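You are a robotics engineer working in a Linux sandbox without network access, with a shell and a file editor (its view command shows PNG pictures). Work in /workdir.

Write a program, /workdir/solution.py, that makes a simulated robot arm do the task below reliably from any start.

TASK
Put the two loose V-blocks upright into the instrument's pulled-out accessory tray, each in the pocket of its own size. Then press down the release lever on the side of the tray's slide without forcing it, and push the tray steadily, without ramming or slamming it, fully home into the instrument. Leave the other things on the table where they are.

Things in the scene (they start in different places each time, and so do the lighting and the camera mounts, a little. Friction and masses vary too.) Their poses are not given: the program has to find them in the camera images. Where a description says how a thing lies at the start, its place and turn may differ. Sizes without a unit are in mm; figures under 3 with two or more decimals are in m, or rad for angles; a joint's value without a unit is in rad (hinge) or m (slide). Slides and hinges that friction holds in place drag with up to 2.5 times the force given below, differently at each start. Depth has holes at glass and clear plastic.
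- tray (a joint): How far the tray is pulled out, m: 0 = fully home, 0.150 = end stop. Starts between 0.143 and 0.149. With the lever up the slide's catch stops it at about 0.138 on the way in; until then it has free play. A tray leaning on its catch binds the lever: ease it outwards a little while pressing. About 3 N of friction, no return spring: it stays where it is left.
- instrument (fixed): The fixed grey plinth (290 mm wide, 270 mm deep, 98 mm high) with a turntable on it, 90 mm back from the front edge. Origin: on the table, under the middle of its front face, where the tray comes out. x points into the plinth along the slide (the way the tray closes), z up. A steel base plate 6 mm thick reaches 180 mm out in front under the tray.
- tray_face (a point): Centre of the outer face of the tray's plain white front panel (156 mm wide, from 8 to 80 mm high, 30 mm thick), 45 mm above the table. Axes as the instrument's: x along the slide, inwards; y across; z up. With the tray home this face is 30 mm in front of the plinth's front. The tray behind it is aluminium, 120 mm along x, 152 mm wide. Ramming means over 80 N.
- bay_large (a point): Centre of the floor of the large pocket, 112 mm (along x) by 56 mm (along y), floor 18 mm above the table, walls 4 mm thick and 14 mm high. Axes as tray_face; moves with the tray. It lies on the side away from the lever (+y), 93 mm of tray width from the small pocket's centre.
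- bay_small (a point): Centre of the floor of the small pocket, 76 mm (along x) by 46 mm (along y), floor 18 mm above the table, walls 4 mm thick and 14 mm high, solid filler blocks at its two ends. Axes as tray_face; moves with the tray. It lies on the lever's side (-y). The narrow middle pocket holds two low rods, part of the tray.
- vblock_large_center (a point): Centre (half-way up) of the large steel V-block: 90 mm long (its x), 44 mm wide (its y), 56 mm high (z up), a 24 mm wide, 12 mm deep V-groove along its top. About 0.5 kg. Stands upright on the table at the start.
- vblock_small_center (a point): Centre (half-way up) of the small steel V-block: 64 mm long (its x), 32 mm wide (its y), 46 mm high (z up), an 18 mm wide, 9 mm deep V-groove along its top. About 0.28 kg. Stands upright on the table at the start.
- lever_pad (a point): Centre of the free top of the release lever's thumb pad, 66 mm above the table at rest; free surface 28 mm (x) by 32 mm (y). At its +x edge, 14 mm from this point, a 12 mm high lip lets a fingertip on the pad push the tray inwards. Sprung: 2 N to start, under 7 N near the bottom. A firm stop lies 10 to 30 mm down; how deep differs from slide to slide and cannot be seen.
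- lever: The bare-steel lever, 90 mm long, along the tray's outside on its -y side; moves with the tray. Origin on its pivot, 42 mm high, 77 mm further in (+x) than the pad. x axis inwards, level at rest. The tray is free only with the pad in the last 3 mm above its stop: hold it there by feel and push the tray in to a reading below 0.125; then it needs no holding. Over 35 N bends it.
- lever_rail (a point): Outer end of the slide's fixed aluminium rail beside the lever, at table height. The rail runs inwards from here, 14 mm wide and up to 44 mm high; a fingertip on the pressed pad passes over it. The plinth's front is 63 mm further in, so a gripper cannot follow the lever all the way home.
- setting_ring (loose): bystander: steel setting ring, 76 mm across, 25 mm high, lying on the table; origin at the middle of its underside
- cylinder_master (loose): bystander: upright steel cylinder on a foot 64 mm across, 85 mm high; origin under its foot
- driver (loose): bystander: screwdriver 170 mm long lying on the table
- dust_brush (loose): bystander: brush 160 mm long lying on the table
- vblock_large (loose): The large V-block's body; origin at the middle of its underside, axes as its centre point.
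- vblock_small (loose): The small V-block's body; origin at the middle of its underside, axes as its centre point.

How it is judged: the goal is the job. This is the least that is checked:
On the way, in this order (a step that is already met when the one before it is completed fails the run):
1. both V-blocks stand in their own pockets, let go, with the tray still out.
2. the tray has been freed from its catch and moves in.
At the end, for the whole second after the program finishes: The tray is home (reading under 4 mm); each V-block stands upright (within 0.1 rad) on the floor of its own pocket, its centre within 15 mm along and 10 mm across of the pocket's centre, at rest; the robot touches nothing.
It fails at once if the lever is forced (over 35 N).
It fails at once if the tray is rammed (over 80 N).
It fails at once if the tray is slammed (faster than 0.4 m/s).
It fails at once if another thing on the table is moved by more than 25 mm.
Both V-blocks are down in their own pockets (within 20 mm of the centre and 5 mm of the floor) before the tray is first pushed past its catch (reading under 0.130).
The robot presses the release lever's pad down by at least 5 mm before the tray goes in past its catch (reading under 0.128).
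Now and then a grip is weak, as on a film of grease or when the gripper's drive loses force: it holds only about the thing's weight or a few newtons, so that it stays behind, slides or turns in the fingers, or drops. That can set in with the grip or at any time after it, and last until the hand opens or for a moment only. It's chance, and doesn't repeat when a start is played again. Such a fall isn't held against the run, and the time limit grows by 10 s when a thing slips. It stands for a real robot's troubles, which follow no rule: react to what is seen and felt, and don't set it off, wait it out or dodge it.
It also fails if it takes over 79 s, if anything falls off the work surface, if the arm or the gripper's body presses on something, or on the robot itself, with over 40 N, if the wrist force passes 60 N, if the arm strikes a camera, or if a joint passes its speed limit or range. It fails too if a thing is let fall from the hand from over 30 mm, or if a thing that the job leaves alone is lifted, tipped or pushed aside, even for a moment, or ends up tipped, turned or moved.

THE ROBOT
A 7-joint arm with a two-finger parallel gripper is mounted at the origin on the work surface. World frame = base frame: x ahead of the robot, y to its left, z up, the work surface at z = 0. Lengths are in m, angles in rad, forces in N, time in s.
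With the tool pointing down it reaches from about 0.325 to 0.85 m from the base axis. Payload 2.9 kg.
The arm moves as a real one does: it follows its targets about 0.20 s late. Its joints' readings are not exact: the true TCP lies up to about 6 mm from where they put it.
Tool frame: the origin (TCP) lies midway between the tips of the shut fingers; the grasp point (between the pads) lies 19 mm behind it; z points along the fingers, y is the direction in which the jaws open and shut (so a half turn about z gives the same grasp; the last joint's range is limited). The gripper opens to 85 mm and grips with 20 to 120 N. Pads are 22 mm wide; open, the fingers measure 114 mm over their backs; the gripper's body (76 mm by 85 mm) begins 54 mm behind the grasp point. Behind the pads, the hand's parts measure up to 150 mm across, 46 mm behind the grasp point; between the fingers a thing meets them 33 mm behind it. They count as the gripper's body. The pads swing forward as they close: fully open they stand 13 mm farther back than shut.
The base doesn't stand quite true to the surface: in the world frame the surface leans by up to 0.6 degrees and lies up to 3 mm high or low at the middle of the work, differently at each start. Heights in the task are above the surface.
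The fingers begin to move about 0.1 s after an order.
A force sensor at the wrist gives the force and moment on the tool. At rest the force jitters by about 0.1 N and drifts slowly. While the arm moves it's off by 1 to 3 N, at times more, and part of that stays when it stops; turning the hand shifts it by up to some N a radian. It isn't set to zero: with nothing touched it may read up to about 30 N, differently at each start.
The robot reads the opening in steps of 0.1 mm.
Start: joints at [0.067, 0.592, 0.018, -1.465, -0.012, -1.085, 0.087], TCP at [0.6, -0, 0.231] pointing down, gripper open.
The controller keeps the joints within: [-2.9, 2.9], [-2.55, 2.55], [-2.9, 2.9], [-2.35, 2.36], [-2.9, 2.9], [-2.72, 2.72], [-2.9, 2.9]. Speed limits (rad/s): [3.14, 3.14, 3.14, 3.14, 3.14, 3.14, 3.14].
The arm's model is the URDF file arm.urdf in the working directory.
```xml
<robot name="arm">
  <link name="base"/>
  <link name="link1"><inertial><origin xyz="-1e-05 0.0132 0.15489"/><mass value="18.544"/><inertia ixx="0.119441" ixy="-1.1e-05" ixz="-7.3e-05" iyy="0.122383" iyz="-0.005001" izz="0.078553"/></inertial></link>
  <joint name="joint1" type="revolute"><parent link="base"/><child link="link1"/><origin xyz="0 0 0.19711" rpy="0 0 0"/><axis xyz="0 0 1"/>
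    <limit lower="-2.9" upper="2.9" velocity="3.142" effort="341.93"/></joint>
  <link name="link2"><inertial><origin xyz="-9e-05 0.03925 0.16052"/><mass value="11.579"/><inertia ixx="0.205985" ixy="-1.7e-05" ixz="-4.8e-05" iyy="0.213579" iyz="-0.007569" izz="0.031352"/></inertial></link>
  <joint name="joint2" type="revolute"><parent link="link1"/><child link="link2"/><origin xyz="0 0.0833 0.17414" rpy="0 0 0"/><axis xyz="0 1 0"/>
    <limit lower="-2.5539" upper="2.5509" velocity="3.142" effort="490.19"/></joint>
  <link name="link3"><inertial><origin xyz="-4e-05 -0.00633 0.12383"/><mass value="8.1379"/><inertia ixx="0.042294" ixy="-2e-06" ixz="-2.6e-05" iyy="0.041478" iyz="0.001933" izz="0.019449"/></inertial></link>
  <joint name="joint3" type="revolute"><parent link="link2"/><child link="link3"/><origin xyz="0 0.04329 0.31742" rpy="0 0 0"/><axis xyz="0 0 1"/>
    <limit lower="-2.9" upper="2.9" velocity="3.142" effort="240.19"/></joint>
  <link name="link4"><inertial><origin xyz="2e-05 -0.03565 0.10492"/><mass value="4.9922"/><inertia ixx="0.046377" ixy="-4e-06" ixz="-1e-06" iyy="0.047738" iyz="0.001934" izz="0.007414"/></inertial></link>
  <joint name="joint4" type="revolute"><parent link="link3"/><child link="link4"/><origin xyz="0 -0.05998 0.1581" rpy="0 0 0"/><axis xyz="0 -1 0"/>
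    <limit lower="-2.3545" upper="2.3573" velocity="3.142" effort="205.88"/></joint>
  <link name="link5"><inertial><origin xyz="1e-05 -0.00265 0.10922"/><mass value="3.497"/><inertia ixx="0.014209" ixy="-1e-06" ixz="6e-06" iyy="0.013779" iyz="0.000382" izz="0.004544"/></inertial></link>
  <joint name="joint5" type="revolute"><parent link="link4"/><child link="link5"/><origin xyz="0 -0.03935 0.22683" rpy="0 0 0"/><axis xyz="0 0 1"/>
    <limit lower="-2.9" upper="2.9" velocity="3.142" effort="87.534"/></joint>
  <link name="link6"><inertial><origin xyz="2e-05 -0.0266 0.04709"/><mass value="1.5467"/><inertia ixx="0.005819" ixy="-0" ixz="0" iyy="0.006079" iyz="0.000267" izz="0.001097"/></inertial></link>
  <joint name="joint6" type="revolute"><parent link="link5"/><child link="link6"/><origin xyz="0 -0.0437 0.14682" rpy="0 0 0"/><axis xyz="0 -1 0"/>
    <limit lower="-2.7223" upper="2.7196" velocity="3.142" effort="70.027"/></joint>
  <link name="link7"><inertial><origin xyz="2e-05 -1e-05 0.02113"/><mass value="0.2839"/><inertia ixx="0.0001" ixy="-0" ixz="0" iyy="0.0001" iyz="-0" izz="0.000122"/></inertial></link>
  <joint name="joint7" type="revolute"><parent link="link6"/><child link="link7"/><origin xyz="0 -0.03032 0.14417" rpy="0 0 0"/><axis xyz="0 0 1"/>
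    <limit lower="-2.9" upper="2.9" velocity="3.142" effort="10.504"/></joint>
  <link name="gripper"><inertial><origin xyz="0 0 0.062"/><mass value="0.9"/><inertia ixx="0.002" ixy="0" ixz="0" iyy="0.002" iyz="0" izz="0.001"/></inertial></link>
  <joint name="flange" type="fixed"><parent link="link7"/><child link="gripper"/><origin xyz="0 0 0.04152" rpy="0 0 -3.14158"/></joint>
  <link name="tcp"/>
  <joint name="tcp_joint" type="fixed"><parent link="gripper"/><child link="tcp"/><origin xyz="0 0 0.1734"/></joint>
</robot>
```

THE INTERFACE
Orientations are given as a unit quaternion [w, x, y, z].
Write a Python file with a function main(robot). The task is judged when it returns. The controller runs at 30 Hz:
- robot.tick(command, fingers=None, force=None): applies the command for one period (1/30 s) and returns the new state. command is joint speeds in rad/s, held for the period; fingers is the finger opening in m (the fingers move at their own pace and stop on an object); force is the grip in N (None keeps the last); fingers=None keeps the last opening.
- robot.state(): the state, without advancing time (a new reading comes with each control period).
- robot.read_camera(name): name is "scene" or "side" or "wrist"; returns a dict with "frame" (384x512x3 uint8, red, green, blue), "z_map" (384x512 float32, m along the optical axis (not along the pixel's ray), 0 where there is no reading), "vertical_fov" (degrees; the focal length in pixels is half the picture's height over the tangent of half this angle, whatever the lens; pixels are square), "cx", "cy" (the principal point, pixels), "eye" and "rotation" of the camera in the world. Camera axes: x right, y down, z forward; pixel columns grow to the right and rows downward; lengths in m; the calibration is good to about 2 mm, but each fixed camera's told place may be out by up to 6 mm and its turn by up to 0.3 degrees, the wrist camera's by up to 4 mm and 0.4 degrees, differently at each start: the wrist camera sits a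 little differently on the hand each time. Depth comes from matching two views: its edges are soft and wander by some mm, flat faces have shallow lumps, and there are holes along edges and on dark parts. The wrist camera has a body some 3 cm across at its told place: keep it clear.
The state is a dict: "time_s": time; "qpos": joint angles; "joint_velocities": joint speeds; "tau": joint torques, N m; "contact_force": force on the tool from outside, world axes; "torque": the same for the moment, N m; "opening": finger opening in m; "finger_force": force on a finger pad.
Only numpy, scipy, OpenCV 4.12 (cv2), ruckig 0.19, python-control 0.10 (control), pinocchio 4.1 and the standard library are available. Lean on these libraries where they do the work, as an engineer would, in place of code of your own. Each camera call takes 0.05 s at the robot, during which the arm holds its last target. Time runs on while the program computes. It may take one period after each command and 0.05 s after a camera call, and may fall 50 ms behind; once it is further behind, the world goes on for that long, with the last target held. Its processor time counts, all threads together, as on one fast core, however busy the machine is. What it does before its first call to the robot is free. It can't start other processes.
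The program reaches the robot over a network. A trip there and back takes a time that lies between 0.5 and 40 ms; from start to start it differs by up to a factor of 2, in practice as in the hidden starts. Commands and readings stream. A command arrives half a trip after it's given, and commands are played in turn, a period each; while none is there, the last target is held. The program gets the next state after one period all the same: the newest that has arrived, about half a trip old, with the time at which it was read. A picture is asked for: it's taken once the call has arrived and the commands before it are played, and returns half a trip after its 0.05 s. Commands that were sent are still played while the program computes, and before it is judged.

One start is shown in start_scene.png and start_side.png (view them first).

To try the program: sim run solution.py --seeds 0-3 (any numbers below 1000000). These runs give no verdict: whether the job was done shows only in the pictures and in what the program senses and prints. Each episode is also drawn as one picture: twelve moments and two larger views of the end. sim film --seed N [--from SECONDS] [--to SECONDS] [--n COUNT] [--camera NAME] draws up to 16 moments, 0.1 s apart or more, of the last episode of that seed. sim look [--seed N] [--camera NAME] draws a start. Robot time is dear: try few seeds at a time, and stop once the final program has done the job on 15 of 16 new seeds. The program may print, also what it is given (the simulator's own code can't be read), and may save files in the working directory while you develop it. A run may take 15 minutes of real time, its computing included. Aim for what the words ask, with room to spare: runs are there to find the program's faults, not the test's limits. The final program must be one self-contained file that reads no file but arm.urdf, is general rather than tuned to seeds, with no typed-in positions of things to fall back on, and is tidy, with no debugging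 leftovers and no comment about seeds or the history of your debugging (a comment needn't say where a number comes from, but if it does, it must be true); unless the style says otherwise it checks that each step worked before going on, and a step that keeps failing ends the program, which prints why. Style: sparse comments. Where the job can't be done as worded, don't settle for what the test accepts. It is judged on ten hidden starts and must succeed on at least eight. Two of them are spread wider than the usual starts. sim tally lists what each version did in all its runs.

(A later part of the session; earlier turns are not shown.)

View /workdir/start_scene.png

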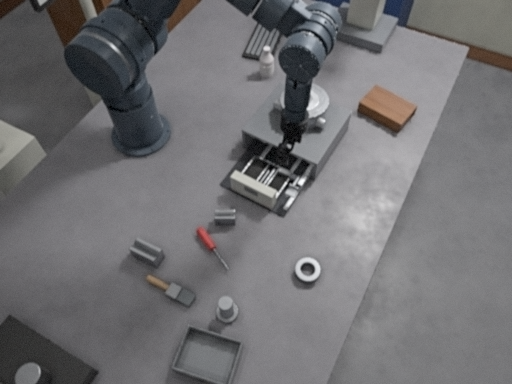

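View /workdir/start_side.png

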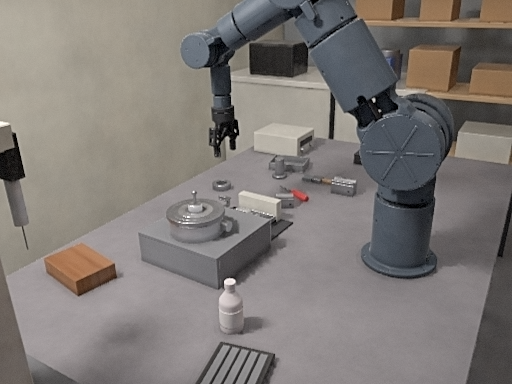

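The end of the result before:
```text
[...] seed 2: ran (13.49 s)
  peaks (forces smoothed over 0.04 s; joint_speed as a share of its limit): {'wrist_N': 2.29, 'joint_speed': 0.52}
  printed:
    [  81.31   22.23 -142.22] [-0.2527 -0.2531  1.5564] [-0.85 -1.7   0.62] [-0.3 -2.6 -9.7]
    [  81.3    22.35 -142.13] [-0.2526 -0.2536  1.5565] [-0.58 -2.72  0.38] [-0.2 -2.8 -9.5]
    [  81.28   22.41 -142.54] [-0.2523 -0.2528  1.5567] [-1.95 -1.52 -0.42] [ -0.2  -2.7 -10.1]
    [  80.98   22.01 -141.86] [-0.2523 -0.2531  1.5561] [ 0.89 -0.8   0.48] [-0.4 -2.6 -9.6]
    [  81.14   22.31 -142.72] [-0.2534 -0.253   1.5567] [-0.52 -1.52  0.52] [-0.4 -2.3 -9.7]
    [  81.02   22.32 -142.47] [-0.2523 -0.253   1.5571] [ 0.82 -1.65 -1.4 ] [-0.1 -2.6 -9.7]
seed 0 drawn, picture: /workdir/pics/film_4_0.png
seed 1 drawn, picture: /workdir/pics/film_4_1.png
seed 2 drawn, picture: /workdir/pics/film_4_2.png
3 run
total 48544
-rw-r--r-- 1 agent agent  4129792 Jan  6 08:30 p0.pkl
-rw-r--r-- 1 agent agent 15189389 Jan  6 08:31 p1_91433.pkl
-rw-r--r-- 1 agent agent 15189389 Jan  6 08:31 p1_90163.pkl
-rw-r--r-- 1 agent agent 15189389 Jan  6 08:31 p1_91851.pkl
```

```bash
cd /workdir; cat > v.py <<'E'
import pickle,numpy as np,cv2,sys
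from scipy.spatial.transform import Rotation as Rot
def cloud(c):
    z=c['z_map']; h,w=z.shape; f=h/2/np.tan(np.radians(c['vertical_fov'])/2)
    u,v=np.meshgrid(np.arange(w),np.arange(h))
    P=np.dstack([(u-c['cx'])/f*z,(v-c['cy'])/f*z,z])
    return P@Rot.from_quat(np.roll(c['rotation'],-1)).as_matrix().T+c['eye']
def hv(c,lo=-.01,hi=.11):
    P=cloud(c); im=cv2.applyColorMap(np.clip((P[...,2]-lo)/(hi-lo)*255,0,255).astype(np.uint8),cv2.COLORMAP_TURBO); im[c['z_map']==0]=0
    return im
def pair(c): return np.vstack([c['frame'][...,::-1],hv(c)])
E
python3 -c "
from v import *
o,l=pickle.load(open('data/p1_90163.pkl','rb'))
cv2.imwrite('m.png',np.hstack([pair(o[i]) for i in (0,3,4)]))
cv2.imwrite('m2.png',np.hstack([pair(o[i]) for i in (5,6,8)]))
np.set_printoptions(precision=2,suppress=True,linewidth=200)
for r in l[:110:2]: print(round(r[0],2),r[1:4]*1000,(r[5:8]-r[1:4])*1000,r[8:11])
"
```

View /workdir/m.png

View /workdir/m2.png

```text
0.18 [599.93   1.31 230.95] [0.14 0.04 0.06] [  3.49   6.91 -11.23]
0.25 [598.66   0.02 232.07] [ 1.4   1.25 -1.06] [  3.45   6.6  -11.37]
0.32 [595.47  -4.81 234.02] [ 4.59  6.23 -2.96] [  3.44   6.74 -11.4 ]
0.38 [591.96 -14.81 235.98] [ 8.18 16.13 -4.26] [  3.18   6.7  -11.67]
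0.45 [588.46 -30.14 237.94] [12.07 30.89 -3.95] [  3.6    8.18 -11.71]
0.52 [584.95 -50.76 239.9 ] [15.19 45.76 -2.37] [  4.56   9.24 -11.25]
0.58 [581.44 -75.48 241.85] [14.88 57.02 -2.13] [  2.1    8.16 -11.87]
0.65 [ 577.93 -101.98  243.81] [14.75 66.21 -2.18] [  2.86   8.67 -11.44]
0.72 [ 574.42 -128.64  245.77] [16.02 72.64 -1.85] [  2.63   7.29 -11.3 ]
0.78 [ 570.91 -155.31  247.73] [16.88 75.51 -2.14] [  3.12   7.29 -10.79]
0.85 [ 567.4  -181.49  249.69] [14.25 76.33 -3.87] [  4.06   5.92 -11.13]
0.92 [ 563.89 -205.12  251.64] [11.45 74.29 -4.9 ] [  2.58   6.52 -13.72]
0.98 [ 560.38 -224.05  253.6 ] [11.97 67.   -2.37] [  2.64   6.06 -12.43]
1.05 [ 556.87 -237.66  255.56] [12.72 55.21  0.75] [  3.62   6.38 -10.56]
1.12 [ 553.37 -245.93  257.52] [12.48 40.98  2.07] [  3.04   6.22 -10.82]
1.18 [ 550.64 -249.36  259.37] [10.77 26.34  1.78] [  3.71   5.31 -11.32]
1.25 [ 550. -250.  260.] [ 7.18 13.84  2.44] [  3.13   5.55 -11.4 ]
1.32 [ 550. -250.  260.] [3.68 5.76 3.87] [  2.41   5.83 -11.5 ]
1.38 [ 550. -250.  260.] [1.73 1.79 4.5 ] [  3.37   6.78 -11.13]
1.45 [ 550. -250.  260.] [0.81 0.09 3.96] [  3.45   6.45 -11.25]
1.52 [ 550. -250.  260.] [ 0.19 -0.65  2.9 ] [  3.58   7.02 -11.46]
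1.58 [ 550. -250.  260.] [-0.17 -0.62  1.75] [  3.51   7.13 -11.37]
1.65 [ 550. -250.  260.] [-0.38 -0.6   0.95] [  3.71   7.17 -11.34]
1.72 [ 550. -250.  260.] [-0.57 -0.93  0.62] [  3.62   7.09 -11.5 ]
1.78 [ 550. -250.  260.] [-0.66 -1.22  0.54] [  3.3    6.98 -11.57]
1.85 [ 550. -250.  260.] [-0.73 -1.45  0.57] [  3.72   7.   -11.46]
1.97 [ 549.95 -249.95  260.  ] [-0.82 -1.79  0.6 ] [  3.71   6.9  -11.43]
2.03 [ 548.8  -248.67  260.  ] [ 0.27 -3.19  0.6 ] [  3.72   7.04 -11.47]
2.1 [ 546.68 -243.83  260.  ] [ 2.37 -8.04  0.59] [  3.56   6.92 -11.49]
2.17 [ 544.53 -233.83  260.  ] [  4.59 -17.92   0.59] [  3.47   6.71 -11.48]
2.23 [ 542.38 -218.5   260.  ] [  6.21 -32.3    0.03] [  4.55   5.36 -10.07]
2.3 [ 540.23 -197.88  260.  ] [  3.85 -45.59  -3.57] [  2.88   5.72 -11.2 ]
2.37 [ 538.09 -173.17  260.  ] [  3.32 -56.67  -5.97] [  2.98   6.07 -12.9 ]
2.43 [ 535.94 -146.67  260.  ] [  4.18 -66.98  -4.75] [  3.89   5.86 -12.07]
2.5 [ 533.79 -120.    260.  ] [  4.86 -73.49  -3.45] [  2.97   5.74 -11.72]
2.57 [531.64 -93.6  260.  ] [  5.74 -76.22  -2.41] [  3.55   6.04 -10.78]
2.63 [529.5  -69.27 260.  ] [  6.34 -75.12  -1.79] [  3.56   6.38 -11.4 ]
2.7 [527.35 -49.29 260.  ] [  6.65 -69.19  -1.39] [  3.41   7.69 -12.11]
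2.77 [525.2  -34.62 260.  ] [  6.84 -58.73  -1.04] [  4.49   8.77 -12.34]
2.83 [523.06 -25.29 260.  ] [  6.68 -45.73  -0.78] [  3.74   8.62 -11.45]
2.9 [520.97 -21.03 260.  ] [  6.23 -31.91  -0.57] [  3.81   7.43 -11.02]
2.97 [520.02 -20.02 260.  ] [  4.63 -19.32  -0.52] [  3.74   8.33 -10.9 ]
3.03 [520. -20. 260.] [  2.4  -10.47  -0.54] [  3.58   7.45 -10.65]
3.1 [520. -20. 260.] [ 1.08 -5.56 -0.56] [  3.63   7.89 -11.3 ]
3.17 [520. -20. 260.] [ 0.3  -3.28 -0.45] [  3.21   7.03 -11.65]
3.23 [520. -20. 260.] [-0.11 -2.29 -0.37] [  3.51   6.73 -11.47]
3.3 [520. -20. 260.] [-0.29 -1.87 -0.34] [  3.49   6.77 -11.39]
3.37 [520. -20. 260.] [-0.42 -1.68 -0.3 ] [  3.38   6.57 -11.35]
3.43 [520. -20. 260.] [-0.53 -1.59 -0.24] [  3.39   6.76 -11.36]
3.5 [520. -20. 260.] [-0.59 -1.82 -0.08] [  3.46   6.99 -11.58]
3.57 [520. -20. 260.] [-0.53 -2.47  0.19] [  3.43   6.57 -11.39]
3.68 [520.05 -19.95 259.95] [-0.63 -2.82  0.48] [  3.44   6.92 -11.46]
3.75 [521.32 -18.78 258.67] [-1.93 -4.23  1.87] [  3.42   6.74 -11.62]
3.82 [524.57 -16.55 253.83] [-4.9  -5.96  6.66] [  3.67   6.56 -11.38]
3.88 [528.19 -14.28 243.85] [-7.57 -6.97 16.4 ] [  3.36   6.85 -11.59]
```

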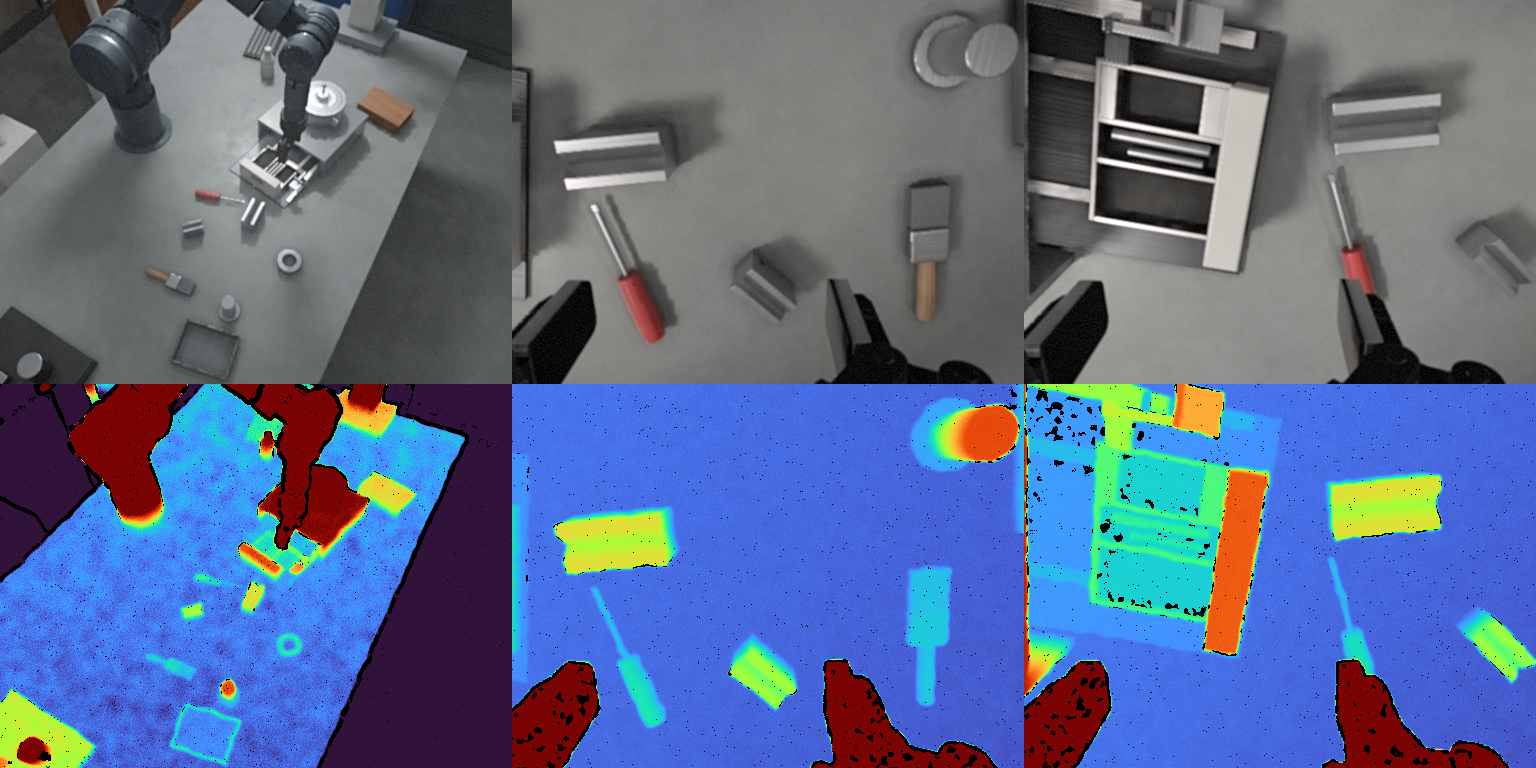

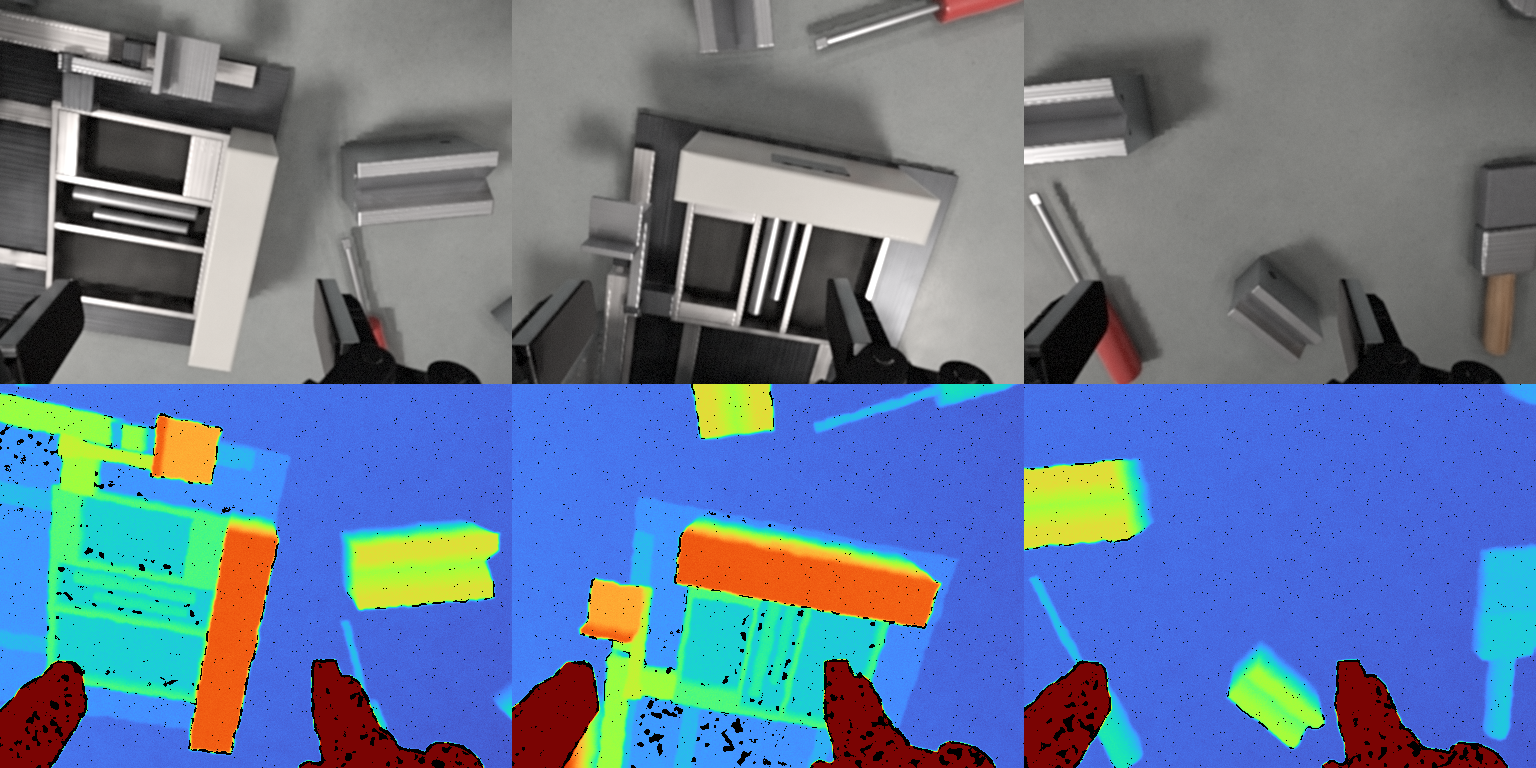

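```bash
cd /workdir; cat > an1.py <<'E'
from v import *
np.set_printoptions(precision=2,suppress=True,linewidth=200)
def plane(P):
    P=P[np.abs(P[:,2])<.012]
    for t in (.006,.003,.002,.0015):
        A=np.c_[P[:,:2]-[.55,-.1],np.ones(len(P))]; k=np.linalg.lstsq(A,P[:,2],rcond=None)[0]; r=P[:,2]-A@k; P=P[np.abs(r-np.median(r))<t]
    return k,r.std()
def scat(a,b,col,lim,s=5):
    W=int((lim[1]-lim[0])*s);H=int((lim[3]-lim[2])*s)
    im=np.full((H,W,3),255,np.uint8)
    for g in range(int(np.ceil(lim[0]/10))*10,lim[1],10): cv2.line(im,(int((g-lim[0])*s),0),(int((g-lim[0])*s),H),(200,200,200)); cv2.putText(im,str(g),(int((g-lim[0])*s),10),0,.35,(0,0,0))
    for g in range(int(np.ceil(lim[2]/10))*10,lim[3],10): cv2.line(im,(0,int((g-lim[2])*s)),(W,int((g-lim[2])*s)),(200,200,200)); cv2.putText(im,str(g),(0,int((g-lim[2])*s)),0,.35,(0,0,0))
    u=((a-lim[0])*s).astype(int);v=((b-lim[2])*s).astype(int);m=(u>=0)&(u<W)&(v>=0)&(v<H)
    im[v[m],u[m]]=col[m] if np.ndim(col)>1 else col
    return im
if __name__=='__main__':
  rows=[]
  for f in ('90163','91433','91851'):
    o,l=pickle.load(open(f'data/p1_{f}.pkl','rb'))
    for c in o:
        P=cloud(c)[c['z_map']>0]; P=P[(P[:,0]>.25)&(P[:,0]<.85)&(abs(P[:,1]+.1)<.45)]; k,s=plane(P); print(c['name'],k*1000,round(s*1000,2))
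    c=o[3]; p,R=c['tcp']; T=(cloud(c)[c['z_map']>0]-p)@R*1000; T=T[T[:,2]<20]
    rows.append(np.hstack([scat(T[:,1],T[:,2],(0,0,255),(-75,75,-70,0)),scat(T[:,1],T[:,0],(0,0,255),(-75,75,-35,35))]))
  cv2.imwrite('m.png',np.vstack(rows))
E
python3 an1.py
```

View /workdir/m.png

```text
scene [-2.97  6.67  8.26] 1.12
side [ 0.04  5.97 -6.6 ] 1.13
wrist [5.53 9.45 5.26] 0.76
wrist [4.15 6.79 6.18] 0.78
wrist [5.57 9.69 5.58] 0.78
wrist [5.61 9.76 5.34] 0.71
wrist [12.24  4.2   5.96] 0.72
wrist [0.04 3.26 5.76] 0.7
wrist [4.07 6.61 6.21] 0.69
scene [-2.28  6.98  8.35] 1.12
side [-1.35  5.25 -6.07] 1.12
scene [-7.48  2.01  2.85] 1.14
side [-9.48 -0.76 -4.2 ] 1.11
wrist [-3.46 -0.3   3.17] 0.76
wrist [-4.35 -3.31  3.11] 0.78
wrist [-2.89 -0.02  3.42] 0.77
wrist [-3.48  0.03  3.05] 0.71
wrist [-0.01 -1.08  3.27] 0.72
wrist [-4.04 -3.26  3.11] 0.7
wrist [-4.52 -3.53  2.83] 0.69
scene [-7.38  2.13  2.77] 1.12
side [-10.66  -1.05  -4.51] 1.11
scene [ 3.04 10.73 -0.93] 1.13
side [15.28 10.23 -2.49] 1.12
wrist [10.77  4.22  2.33] 0.77
wrist [ 7.52 -0.79  1.09] 0.79
wrist [9.38 2.34 2.61] 0.77
wrist [19.28 15.35  2.73] 1.07
wrist [14.62 17.39  2.09] 1.05
wrist [11.67  7.5   1.58] 0.67
wrist [ 7.35 -0.99  0.77] 0.69
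scene [ 1.49 11.94 -0.72] 1.12
side [14.46 11.77 -3.13] 1.11
```

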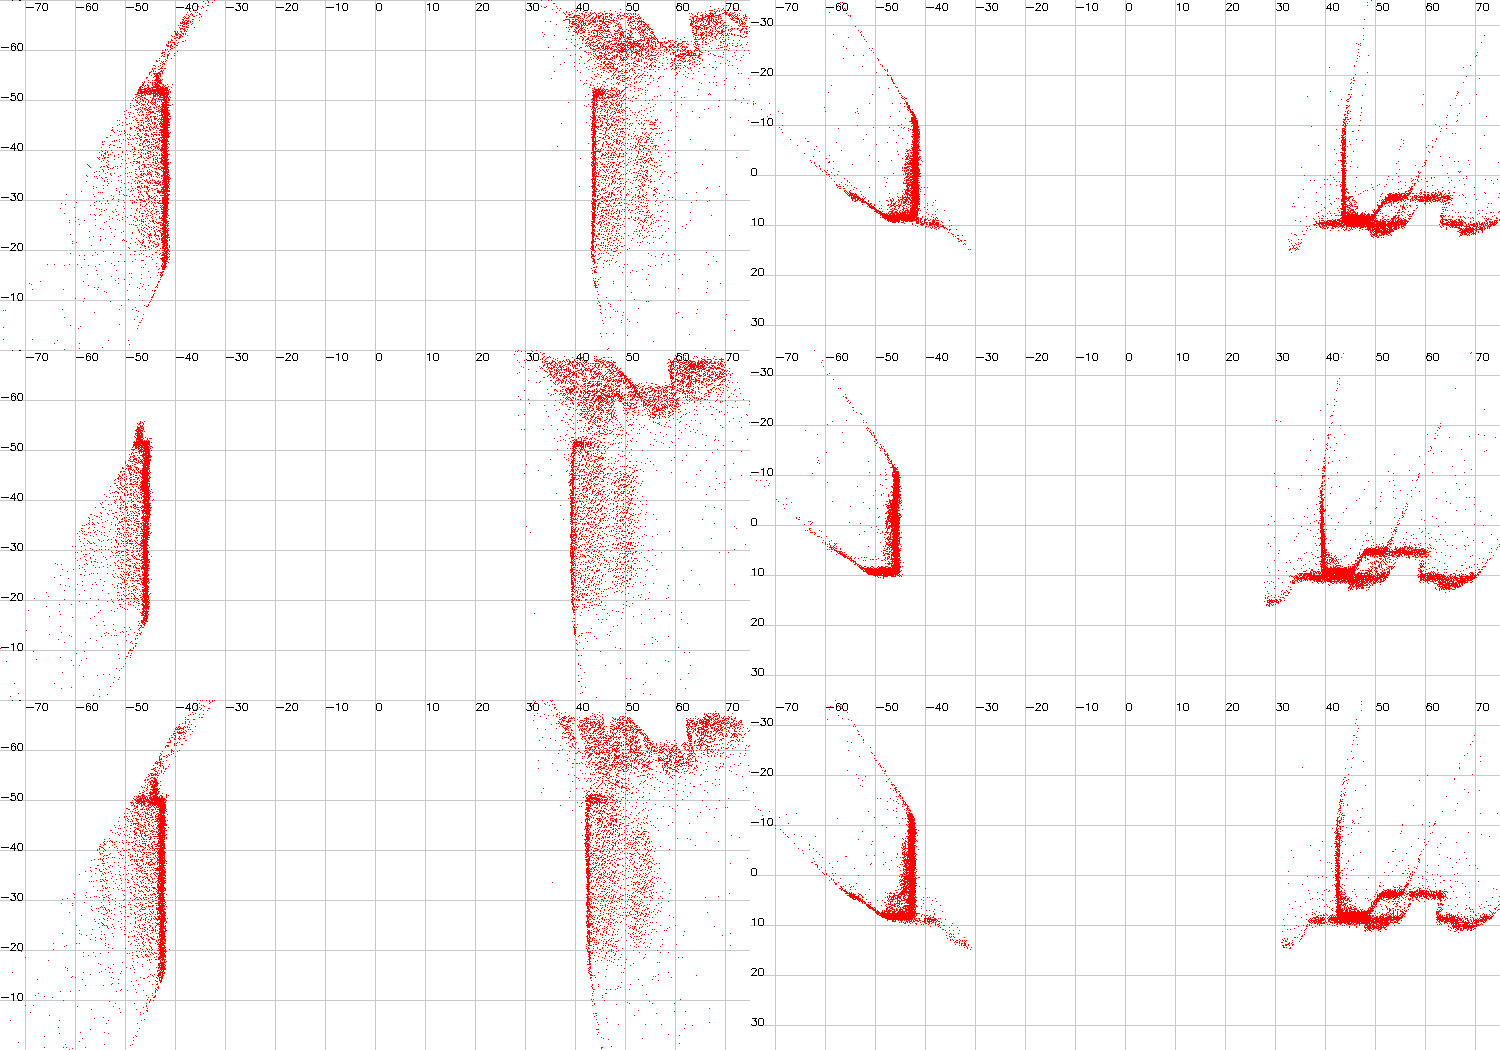

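```bash
cd /workdir; cat > an2.py <<'E'
from an1 import *
def level(c):
    ok=c['z_map']>0; P=cloud(c)[ok]; col=c['frame'][ok][:,::-1]
    k,s=plane(P); P[:,2]-=np.c_[P[:,:2]-[.55,-.1],np.ones(len(P))]@k
    return P,col
def panel(P):
    Q=P[abs(P[:,2]-.08)<.003]
    g=np.round(Q[:,:2]/.002).astype(int); g0=g.min(0); g-=g0
    im=np.zeros(g.max(0)+1,np.uint8); im[g[:,0],g[:,1]]=1; im=cv2.morphologyEx(im,cv2.MORPH_OPEN,np.ones((4,4),np.uint8))
    n,lab,st,_=cv2.connectedComponentsWithStats(im); b=1+np.argmax(st[1:,4]); Q=Q[cv2.dilate((lab==b).astype(np.uint8),np.ones((3,3),np.uint8))[g[:,0],g[:,1]]>0]
    r=cv2.minAreaRect(Q[:,:2].astype(np.float32)*1000); print(r, np.median(Q[:,2]))
    a=np.radians(r[2])+(np.pi/2 if r[1][0]>r[1][1] else 0)
    if np.sin(a)<0:a+=np.pi
    return np.array(r[0])/1000,a
if __name__=='__main__':
  o,l=pickle.load(open(f'data/p1_90163.pkl','rb'))
  ims=[]
  for i in (5,6,7):
    P,col=level(o[i]); c,a=panel(P)
    R=np.array([[np.cos(a),-np.sin(a)],[np.sin(a),np.cos(a)]]); L=((P[:,:2]-c)@R+[.015,0])*1000; z=P[:,2]*1000
    m=z<130
    cm=cv2.applyColorMap(np.clip(z/110*255,0,255).astype(np.uint8)[:,None],cv2.COLORMAP_TURBO)[:,0]
    a1=scat(L[m,0],L[m,1],cm[m],(-20,200,-150,100),3); a1=cv2.erode(a1,np.ones((2,2),np.uint8))
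    ims.append(a1)
    if i==5:
        m1=(L[:,1]<-100)&(L[:,1]>-135)&m; m2=(L[:,0]>60)&(L[:,0]<82)&m; m3=(abs(L[:,1]+50)<10)&m
        s=np.vstack([scat(L[m1,0],-z[m1],(0,0,255),(-20,230,-105,5),4),scat(L[m2,1],-z[m2],(0,0,255),(-150,100,-105,5),4),scat(L[m3,0],-z[m3],(0,0,255),(-20,230,-105,5),4)])
  cv2.imwrite('m.png',np.hstack(ims)); cv2.imwrite('m2.png',s)
E
python3 an2.py
```

View /workdir/m.png

View /workdir/m2.png

```text
((503.19720458984375, -6.801702499389648), (30.346107482910156, 157.91571044921875), 78.41773223876953) 0.08014643568184959
((504.9919128417969, -3.709552764892578), (31.702472686767578, 156.31289672851562), 78.55096435546875) 0.08016227305587237
((505.1138916015625, -8.261390686035156), (31.85804557800293, 156.25160217285156), 78.61624145507812) 0.08014652562617619
```

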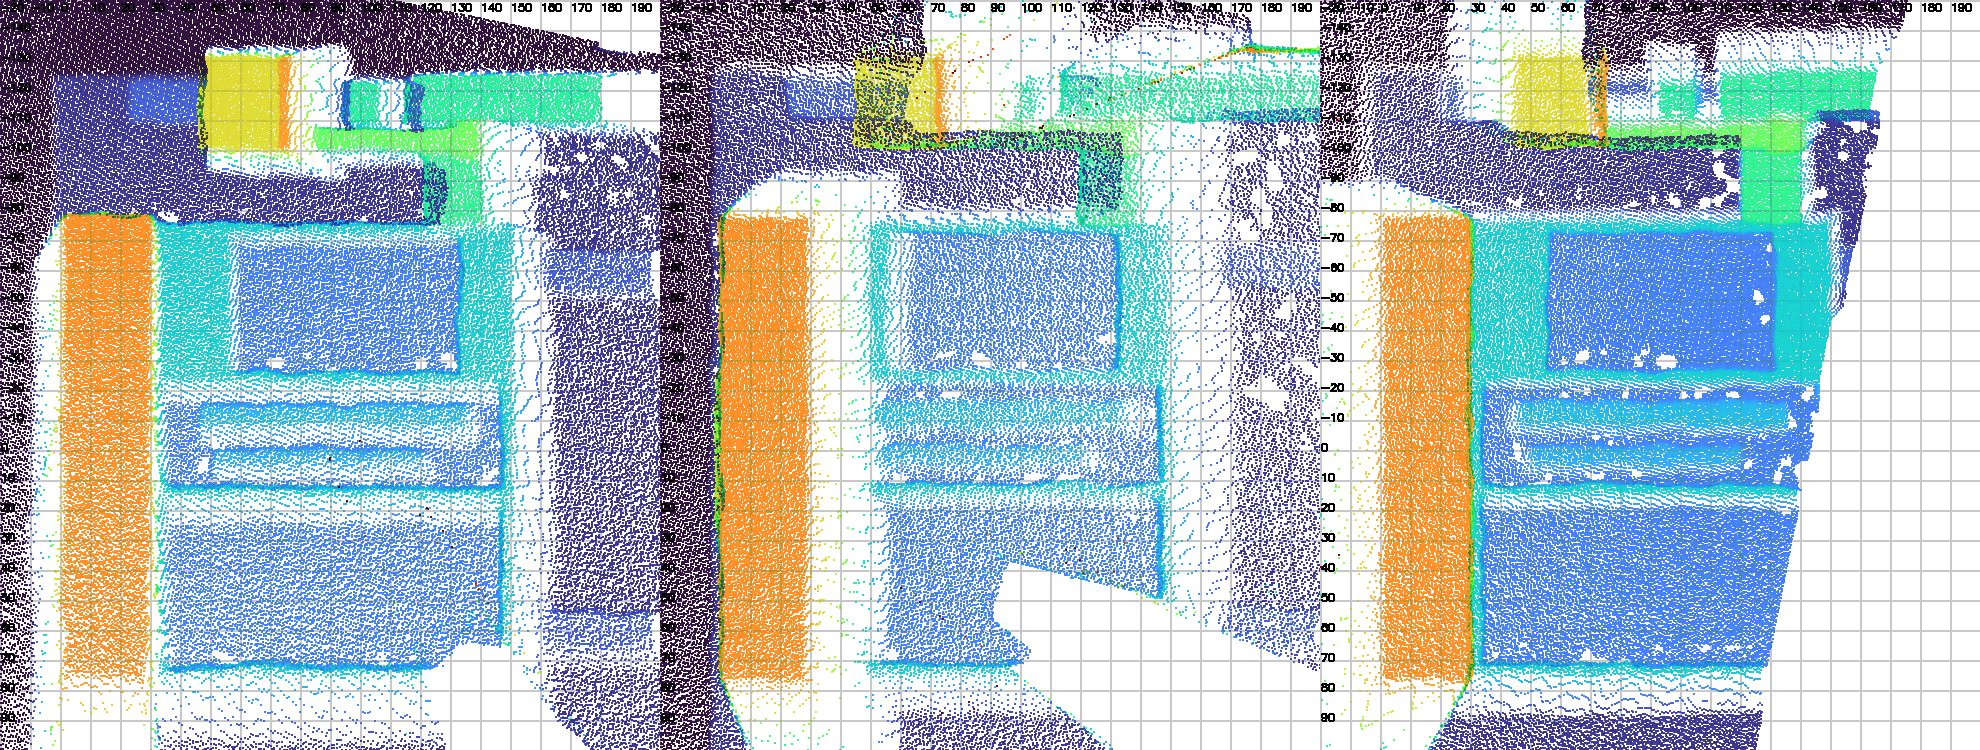

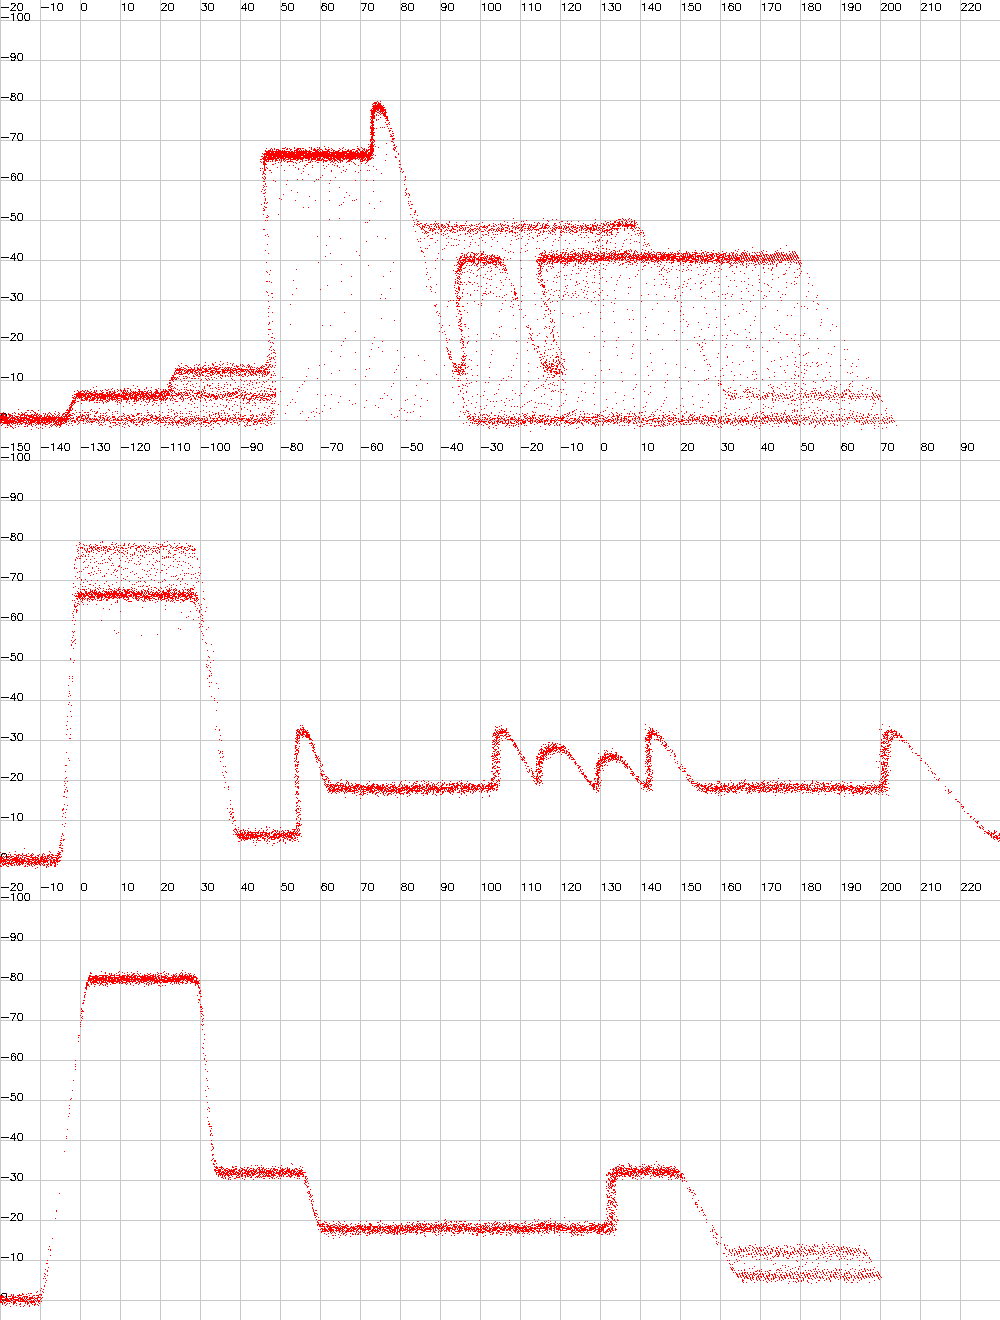

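```bash
cd /workdir; cat base.py > probe2.py; cat >> probe2.py <<'E'
def main(robot):
    a=Arm(robot); x=np.array([.66,-.15,.2,-1.57])
    a.move(x,fingers=0,force=60); x[2]=.015; a.move(x); a.wait(.6); o=[a.snap('wrist')]
    f0=a.s['contact_force'].copy(); n=len(a.log)
    while a.s['contact_force'][2]-f0[2]<6 and x[2]>-.02:
        x[2]-=.005*DT; a.step(x)
    a.wait(1.)
    x[2]+=.0005; a.wait(.03); a.step(x); a.wait(.7)
    x[2]-=.001; a.step(x); a.wait(.7)
    x[2]+=.01; a.step(x); a.wait(.7)
    np.set_printoptions(precision=2,suppress=True,linewidth=200)
    for r in a.log[n:]: 
        if r[3]<.008 or r[0]>a.log[-30][0]: print(round(r[0],2),round(r[3]*1000,2),(r[5:8]-[x[0],x[1],0])*1000,r[8:11]-f0)
    pickle.dump((o,np.array(a.log)),open('data/p2.pkl','wb'))
E
sim run probe2.py --seeds 0
```

```text
seed 0: ran (10.05 s)
  peaks (forces smoothed over 0.04 s; joint_speed as a share of its limit): {'wrist_N': 34.08, 'joint_speed': 0.46}
  printed:
    4.42 8.0 [-0.23 -1.46  9.3 ] [-0.28  0.03 -0.35]
    4.45 7.83 [-0.23 -1.46  9.13] [-0.1   0.02 -0.43]
    4.48 7.67 [-0.23 -1.46  8.98] [-0.18  0.01 -0.3 ]
    4.52 7.5 [-0.22 -1.46  8.82] [-0.17 -0.11 -0.42]
    4.55 7.33 [-0.22 -1.46  8.66] [-0.04  0.05 -0.22]
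    4.58 7.17 [-0.21 -1.46  8.51] [-0.08 -0.11 -0.3 ]
    4.62 7.0 [-0.21 -1.47  8.36] [-0.25 -0.21 -0.34]
    4.65 6.83 [-0.19 -1.46  8.22] [-0.12 -0.07 -0.33]
    4.68 6.67 [-0.18 -1.46  8.06] [-0.36 -0.29 -0.07]
    4.72 6.5 [-0.17 -1.47  7.92] [-0.23 -0.11 -0.21]
    4.75 6.33 [-0.17 -1.47  7.76] [-0.24 -0.26 -0.11]
    4.78 6.17 [-0.15 -1.47  7.61] [-0.27 -0.17 -0.33]
    4.82 6.0 [-0.14 -1.47  7.48] [-0.2  -0.11 -0.34]
    4.85 5.83 [-0.12 -1.48  7.34] [-0.17 -0.26 -0.35]
    4.88 5.67 [-0.11 -1.48  7.2 ] [-0.19 -0.17 -0.22]
    4.92 5.5 [-0.09 -1.48  7.05] [-0.1  -0.03 -0.21]
    4.95 5.33 [-0.08 -1.48  6.91] [-0.14 -0.   -0.32]
    4.98 5.17 [-0.06 -1.48  6.79] [-0.12 -0.06 -0.32]
    5.02 5.0 [-0.04 -1.48  6.64] [-0.22 -0.18 -0.34]
    5.05 4.83 [-0.03 -1.47  6.51] [-0.27 -0.14 -0.26]
    5.08 4.67 [-0.   -1.48  6.38] [-0.19 -0.13 -0.27]
    5.12 4.5 [ 0.01 -1.49  6.25] [-0.34 -0.12 -0.29]
    5.15 4.33 [ 0.03 -1.48  6.11] [-0.44 -0.18 -0.37]
    5.18 4.17 [ 0.05 -1.5   5.99] [-0.25 -0.28 -0.33]
    5.22 4.0 [ 0.08 -1.5   5.86] [-0.18 -0.3  -0.1 ]
    5.25 3.83 [ 0.09 -1.49  5.73] [-0.3  -0.43 -0.14]
    5.28 3.67 [ 0.12 -1.51  5.61] [-0.13 -0.22 -0.18]
    5.32 3.5 [ 0.13 -1.51  5.49] [-0.19 -0.18 -0.36]
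    5.35 3.33 [ 0.16 -1.51  5.37] [-0.16 -0.02 -0.06]
    5.38 3.17 [ 0.19 -1.52  5.24] [-0.17 -0.02 -0.19]
    5.42 3.0 [ 0.2  -1.52  5.19] [-0.83  0.51  2.63]
    5.45 2.83 [ 0.22 -1.53  5.19] [-0.82  0.42  2.38]
    5.48 2.67 [ 0.22 -1.54  5.17] [-1.54  0.79  4.77]
    5.52 2.5 [ 0.22 -1.53  5.15] [-1.96  0.97  5.56]
    5.55 2.33 [ 0.24 -1.54  5.15] [-2.43  1.45  8.07]
    5.58 2.33 [ 0.23 -1.53  5.13] [-2.82  1.79  9.49]
    5.62 2.33 [ 0.24 -1.54  5.13] [-3.26  2.15 11.18]
    5.65 2.33 [ 0.25 -1.54  5.13] [-3.65  2.45 12.69]
    5.68 2.33 [ 0.24 -1.54  5.11] [-3.82  2.69 14.16]
    5.72 2.33 [ 0.25 -1.55  5.11] [-4.17  2.97 15.32]
    5.75 2.33 [ 0.26 -1.54  5.1 ] [-4.39  3.13 16.68]
    5.78 2.33 [ 0.25 -1.54  5.1 ] [-4.63  3.33 17.98]
    5.82 2.33 [ 0.26 -1.54  5.09] [-4.76  3.68 19.27]
    5.85 2.33 [ 0.26 -1.55  5.08] [-5.01  3.83 20.43]
    5.88 2.33 [ 0.26 -1.55  5.09] [-5.18  4.01 21.61]
    5.92 2.33 [ 0.26 -1.55  5.08] [-5.27  4.27 22.79]
    5.95 2.33 [ 0.26 -1.55  5.07] [-5.44  4.43 23.92]
    5.98 2.33 [ 0.27 -1.57  5.08] [-5.72  4.65 25.02]
    6.02 2.33 [ 0.26 -1.57  5.06] [-5.85  4.93 26.12]
    6.05 2.33 [ 0.27 -1.56  5.05] [-6.    5.01 27.26]
    6.08 2.33 [ 0.26 -1.57  5.05] [-6.09  5.32 28.29]
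    6.12 2.33 [ 0.27 -1.55  5.05] [-6.19  5.13 28.22]
    6.15 2.33 [ 0.26 -1.56  5.06] [-5.76  4.61 25.34]
    6.18 2.33 [ 0.26 -1.55  5.07] [-5.69  4.43 23.72]
    6.22 2.33 [ 0.25 -1.56  5.07] [-5.53  4.2  22.65]
    6.25 2.33 [ 0.26 -1.55  5.07] [-5.45  4.18 22.34]
    6.28 2.33 [ 0.27 -1.56  5.08] [-5.49  4.2  22.38]
    6.32 2.33 [ 0.26 -1.56  5.07] [-5.36  4.2  22.59]
    6.35 2.33 [ 0.26 -1.57  5.08] [-5.4  4.3 22.9]
    6.38 2.33 [ 0.26 -1.57  5.08] [-5.44  4.31 22.91]
    6.42 2.33 [ 0.26 -1.57  5.08] [-5.43  4.33 22.87]
    6.45 2.33 [ 0.25 -1.56  5.07] [-5.47  4.32 22.91]
    6.48 2.33 [ 0.26 -1.56  5.07] [-5.47  4.32 22.92]
    6.52 2.33 [ 0.26 -1.57  5.08] [-5.44  4.27 22.87]
    6.55 2.33 [ 0.26 -1.56  5.07] [-5.42  4.26 22.87]
    6.58 2.83 [ 0.26 -1.57  5.07] [-5.38  4.31 22.94]
    6.62 2.83 [ 0.26 -1.56  5.07] [-5.42  4.37 22.81]
    6.65 2.83 [ 0.25 -1.57  5.07] [-5.33  4.17 22.37]
    6.68 2.83 [ 0.24 -1.57  5.06] [-4.98  3.98 21.64]
    6.72 2.83 [ 0.25 -1.56  5.07] [-4.94  3.8  20.74]
    6.75 2.83 [ 0.26 -1.57  5.09] [-4.64  3.79 20.13]
    6.78 2.83 [ 0.24 -1.57  5.08] [-4.64  3.7  19.59]
    6.82 2.83 [ 0.23 -1.57  5.08] [-4.46  3.61 19.2 ]
    6.85 2.83 [ 0.25 -1.56  5.09] [-4.36  3.54 19.18]
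    6.88 2.83 [ 0.24 -1.57  5.08] [-4.45  3.56 18.99]
    6.92 2.83 [ 0.25 -1.57  5.09] [-4.43  3.5  18.95]
    6.95 2.83 [ 0.24 -1.57  5.08] [-4.4   3.59 19.01]
    6.98 2.83 [ 0.25 -1.57  5.09] [-4.38  3.56 18.96]
    7.02 2.83 [ 0.24 -1.57  5.09] [-4.37  3.55 18.91]
    7.05 2.83 [ 0.23 -1.58  5.07] [-4.31  3.49 18.95]
    7.08 2.83 [ 0.24 -1.57  5.08] [-4.24  3.52 18.85]
    7.12 2.83 [ 0.24 -1.56  5.08] [-4.32  3.51 18.88]
    7.15 2.83 [ 0.25 -1.57  5.08] [-4.38  3.51 18.77]
    7.18 2.83 [ 0.24 -1.56  5.08] [-4.41  3.57 18.89]
    7.22 2.83 [ 0.23 -1.57  5.07] [-4.37  3.52 18.89]
    7.25 2.83 [ 0.24 -1.57  5.08] [-4.36  3.52 18.83]
    7.28 2.83 [ 0.24 -1.57  5.08] [-4.27  3.58 18.85]
    7.32 1.83 [ 0.24 -1.58  5.08] [-4.33  3.51 18.83]
    7.35 1.83 [ 0.24 -1.57  5.08] [-4.28  3.66 18.98]
    7.38 1.83 [ 0.25 -1.58  5.08] [-4.52  3.65 19.74]
    7.42 1.83 [ 0.25 -1.57  5.07] [-5.09  4.02 20.93]
    7.45 1.83 [ 0.25 -1.57  5.06] [-5.27  4.18 22.04]
    7.48 1.83 [ 0.26 -1.57  5.07] [-5.55  4.46 23.04]
    7.52 1.83 [ 0.25 -1.58  5.06] [-5.8   4.58 23.99]
    7.55 1.83 [ 0.26 -1.58  5.05] [-6.04  4.8  24.96]
    7.58 1.83 [ 0.26 -1.58  5.05] [-6.14  4.94 25.78]
    7.62 1.83 [ 0.26 -1.59  5.05] [-6.37  5.12 26.63]
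    7.65 1.83 [ 0.26 -1.59  5.04] [-6.5   5.19 27.38]
    7.68 1.83 [ 0.28 -1.59  5.05] [-6.67  5.36 28.14]
    7.72 1.83 [ 0.26 -1.59  5.03] [-6.64  5.57 28.91]
    7.75 1.83 [ 0.26 -1.6   5.03] [-6.89  5.68 29.57]
    7.78 1.83 [ 0.26 -1.59  5.02] [-6.9   5.83 30.22]
    7.82 1.83 [ 0.27 -1.59  5.03] [-7.02  6.01 31.05]
    7.85 1.83 [ 0.28 -1.59  5.03] [-7.15  6.01 31.7 ]
    7.88 1.83 [ 0.27 -1.59  5.02] [-7.24  6.04 32.41]
    7.92 1.83 [ 0.27 -1.59  5.02] [-7.33  6.36 32.98]
    7.95 1.83 [ 0.26 -1.6   5.04] [-7.    5.72 30.49]
    7.98 1.83 [ 0.27 -1.6   5.04] [-6.75  5.3  27.91]
    8.02 1.83 [ 0.26 -1.6   5.05] [-6.61  5.11 26.77]
    8.05 11.83 [ 0.27 -1.58  5.05] [-6.45  5.14 26.05]
    8.08 11.83 [ 0.27 -1.59  5.05] [-6.26  4.95 25.85]
    8.12 11.83 [ 0.25 -1.58  5.07] [-5.63  3.84 20.55]
    8.15 11.83 [ 0.24 -1.56  5.14] [-3.24  1.12  6.26]
    8.18 11.83 [ 0.38 -1.55  5.36] [ 0.14 -0.08 -1.08]
    8.22 11.83 [ 0.64 -1.58  6.27] [-0.61  0.14 -0.94]
    8.25 11.83 [ 1.38 -1.78  7.85] [-0.58 -0.41 -0.31]
    8.28 11.83 [ 2.53 -2.03  9.47] [ 0.5  -0.07  0.07]
    8.32 11.83 [ 3.15 -2.21 10.59] [ 0.18 -0.28  0.39]
    8.35 11.83 [ 3.27 -2.26 11.21] [-0.61 -0.46  0.16]
    8.38 11.83 [ 3.52 -2.27 11.61] [-0.11 -0.23 -0.13]
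    8.42 11.83 [ 3.34 -2.19 11.97] [ 0.08 -0.17  0.01]
    8.45 11.83 [ 2.63 -2.05 12.19] [-0.58 -0.11  0.12]
    8.48 11.83 [ 2.04 -1.91 12.22] [-0.31 -0.19  0.05]
    8.52 11.83 [ 1.65 -1.79 12.11] [-0.27  0.09 -0.35]
    8.55 11.83 [ 1.38 -1.73 12.  ] [-0.24 -0.08 -0.51]
    8.58 11.83 [ 1.29 -1.69 11.99] [-0.12  0.07 -0.42]
    8.62 11.83 [ 1.25 -1.68 12.04] [-0.08 -0.27 -0.29]
    8.65 11.83 [ 1.15 -1.69 12.07] [-0.08 -0.33 -0.35]
    8.68 11.83 [ 0.98 -1.68 12.02] [ 0.26 -0.26 -0.31]
    8.72 11.83 [ 0.46 -1.62 11.82] [ 0.03 -0.21  0.11]
    8.75 11.83 [-0.12 -1.51 11.54] [-0.07  0.02 -0.31]
seed 0 drawn, picture: /workdir/pics/film_5_0.png
1 run
```

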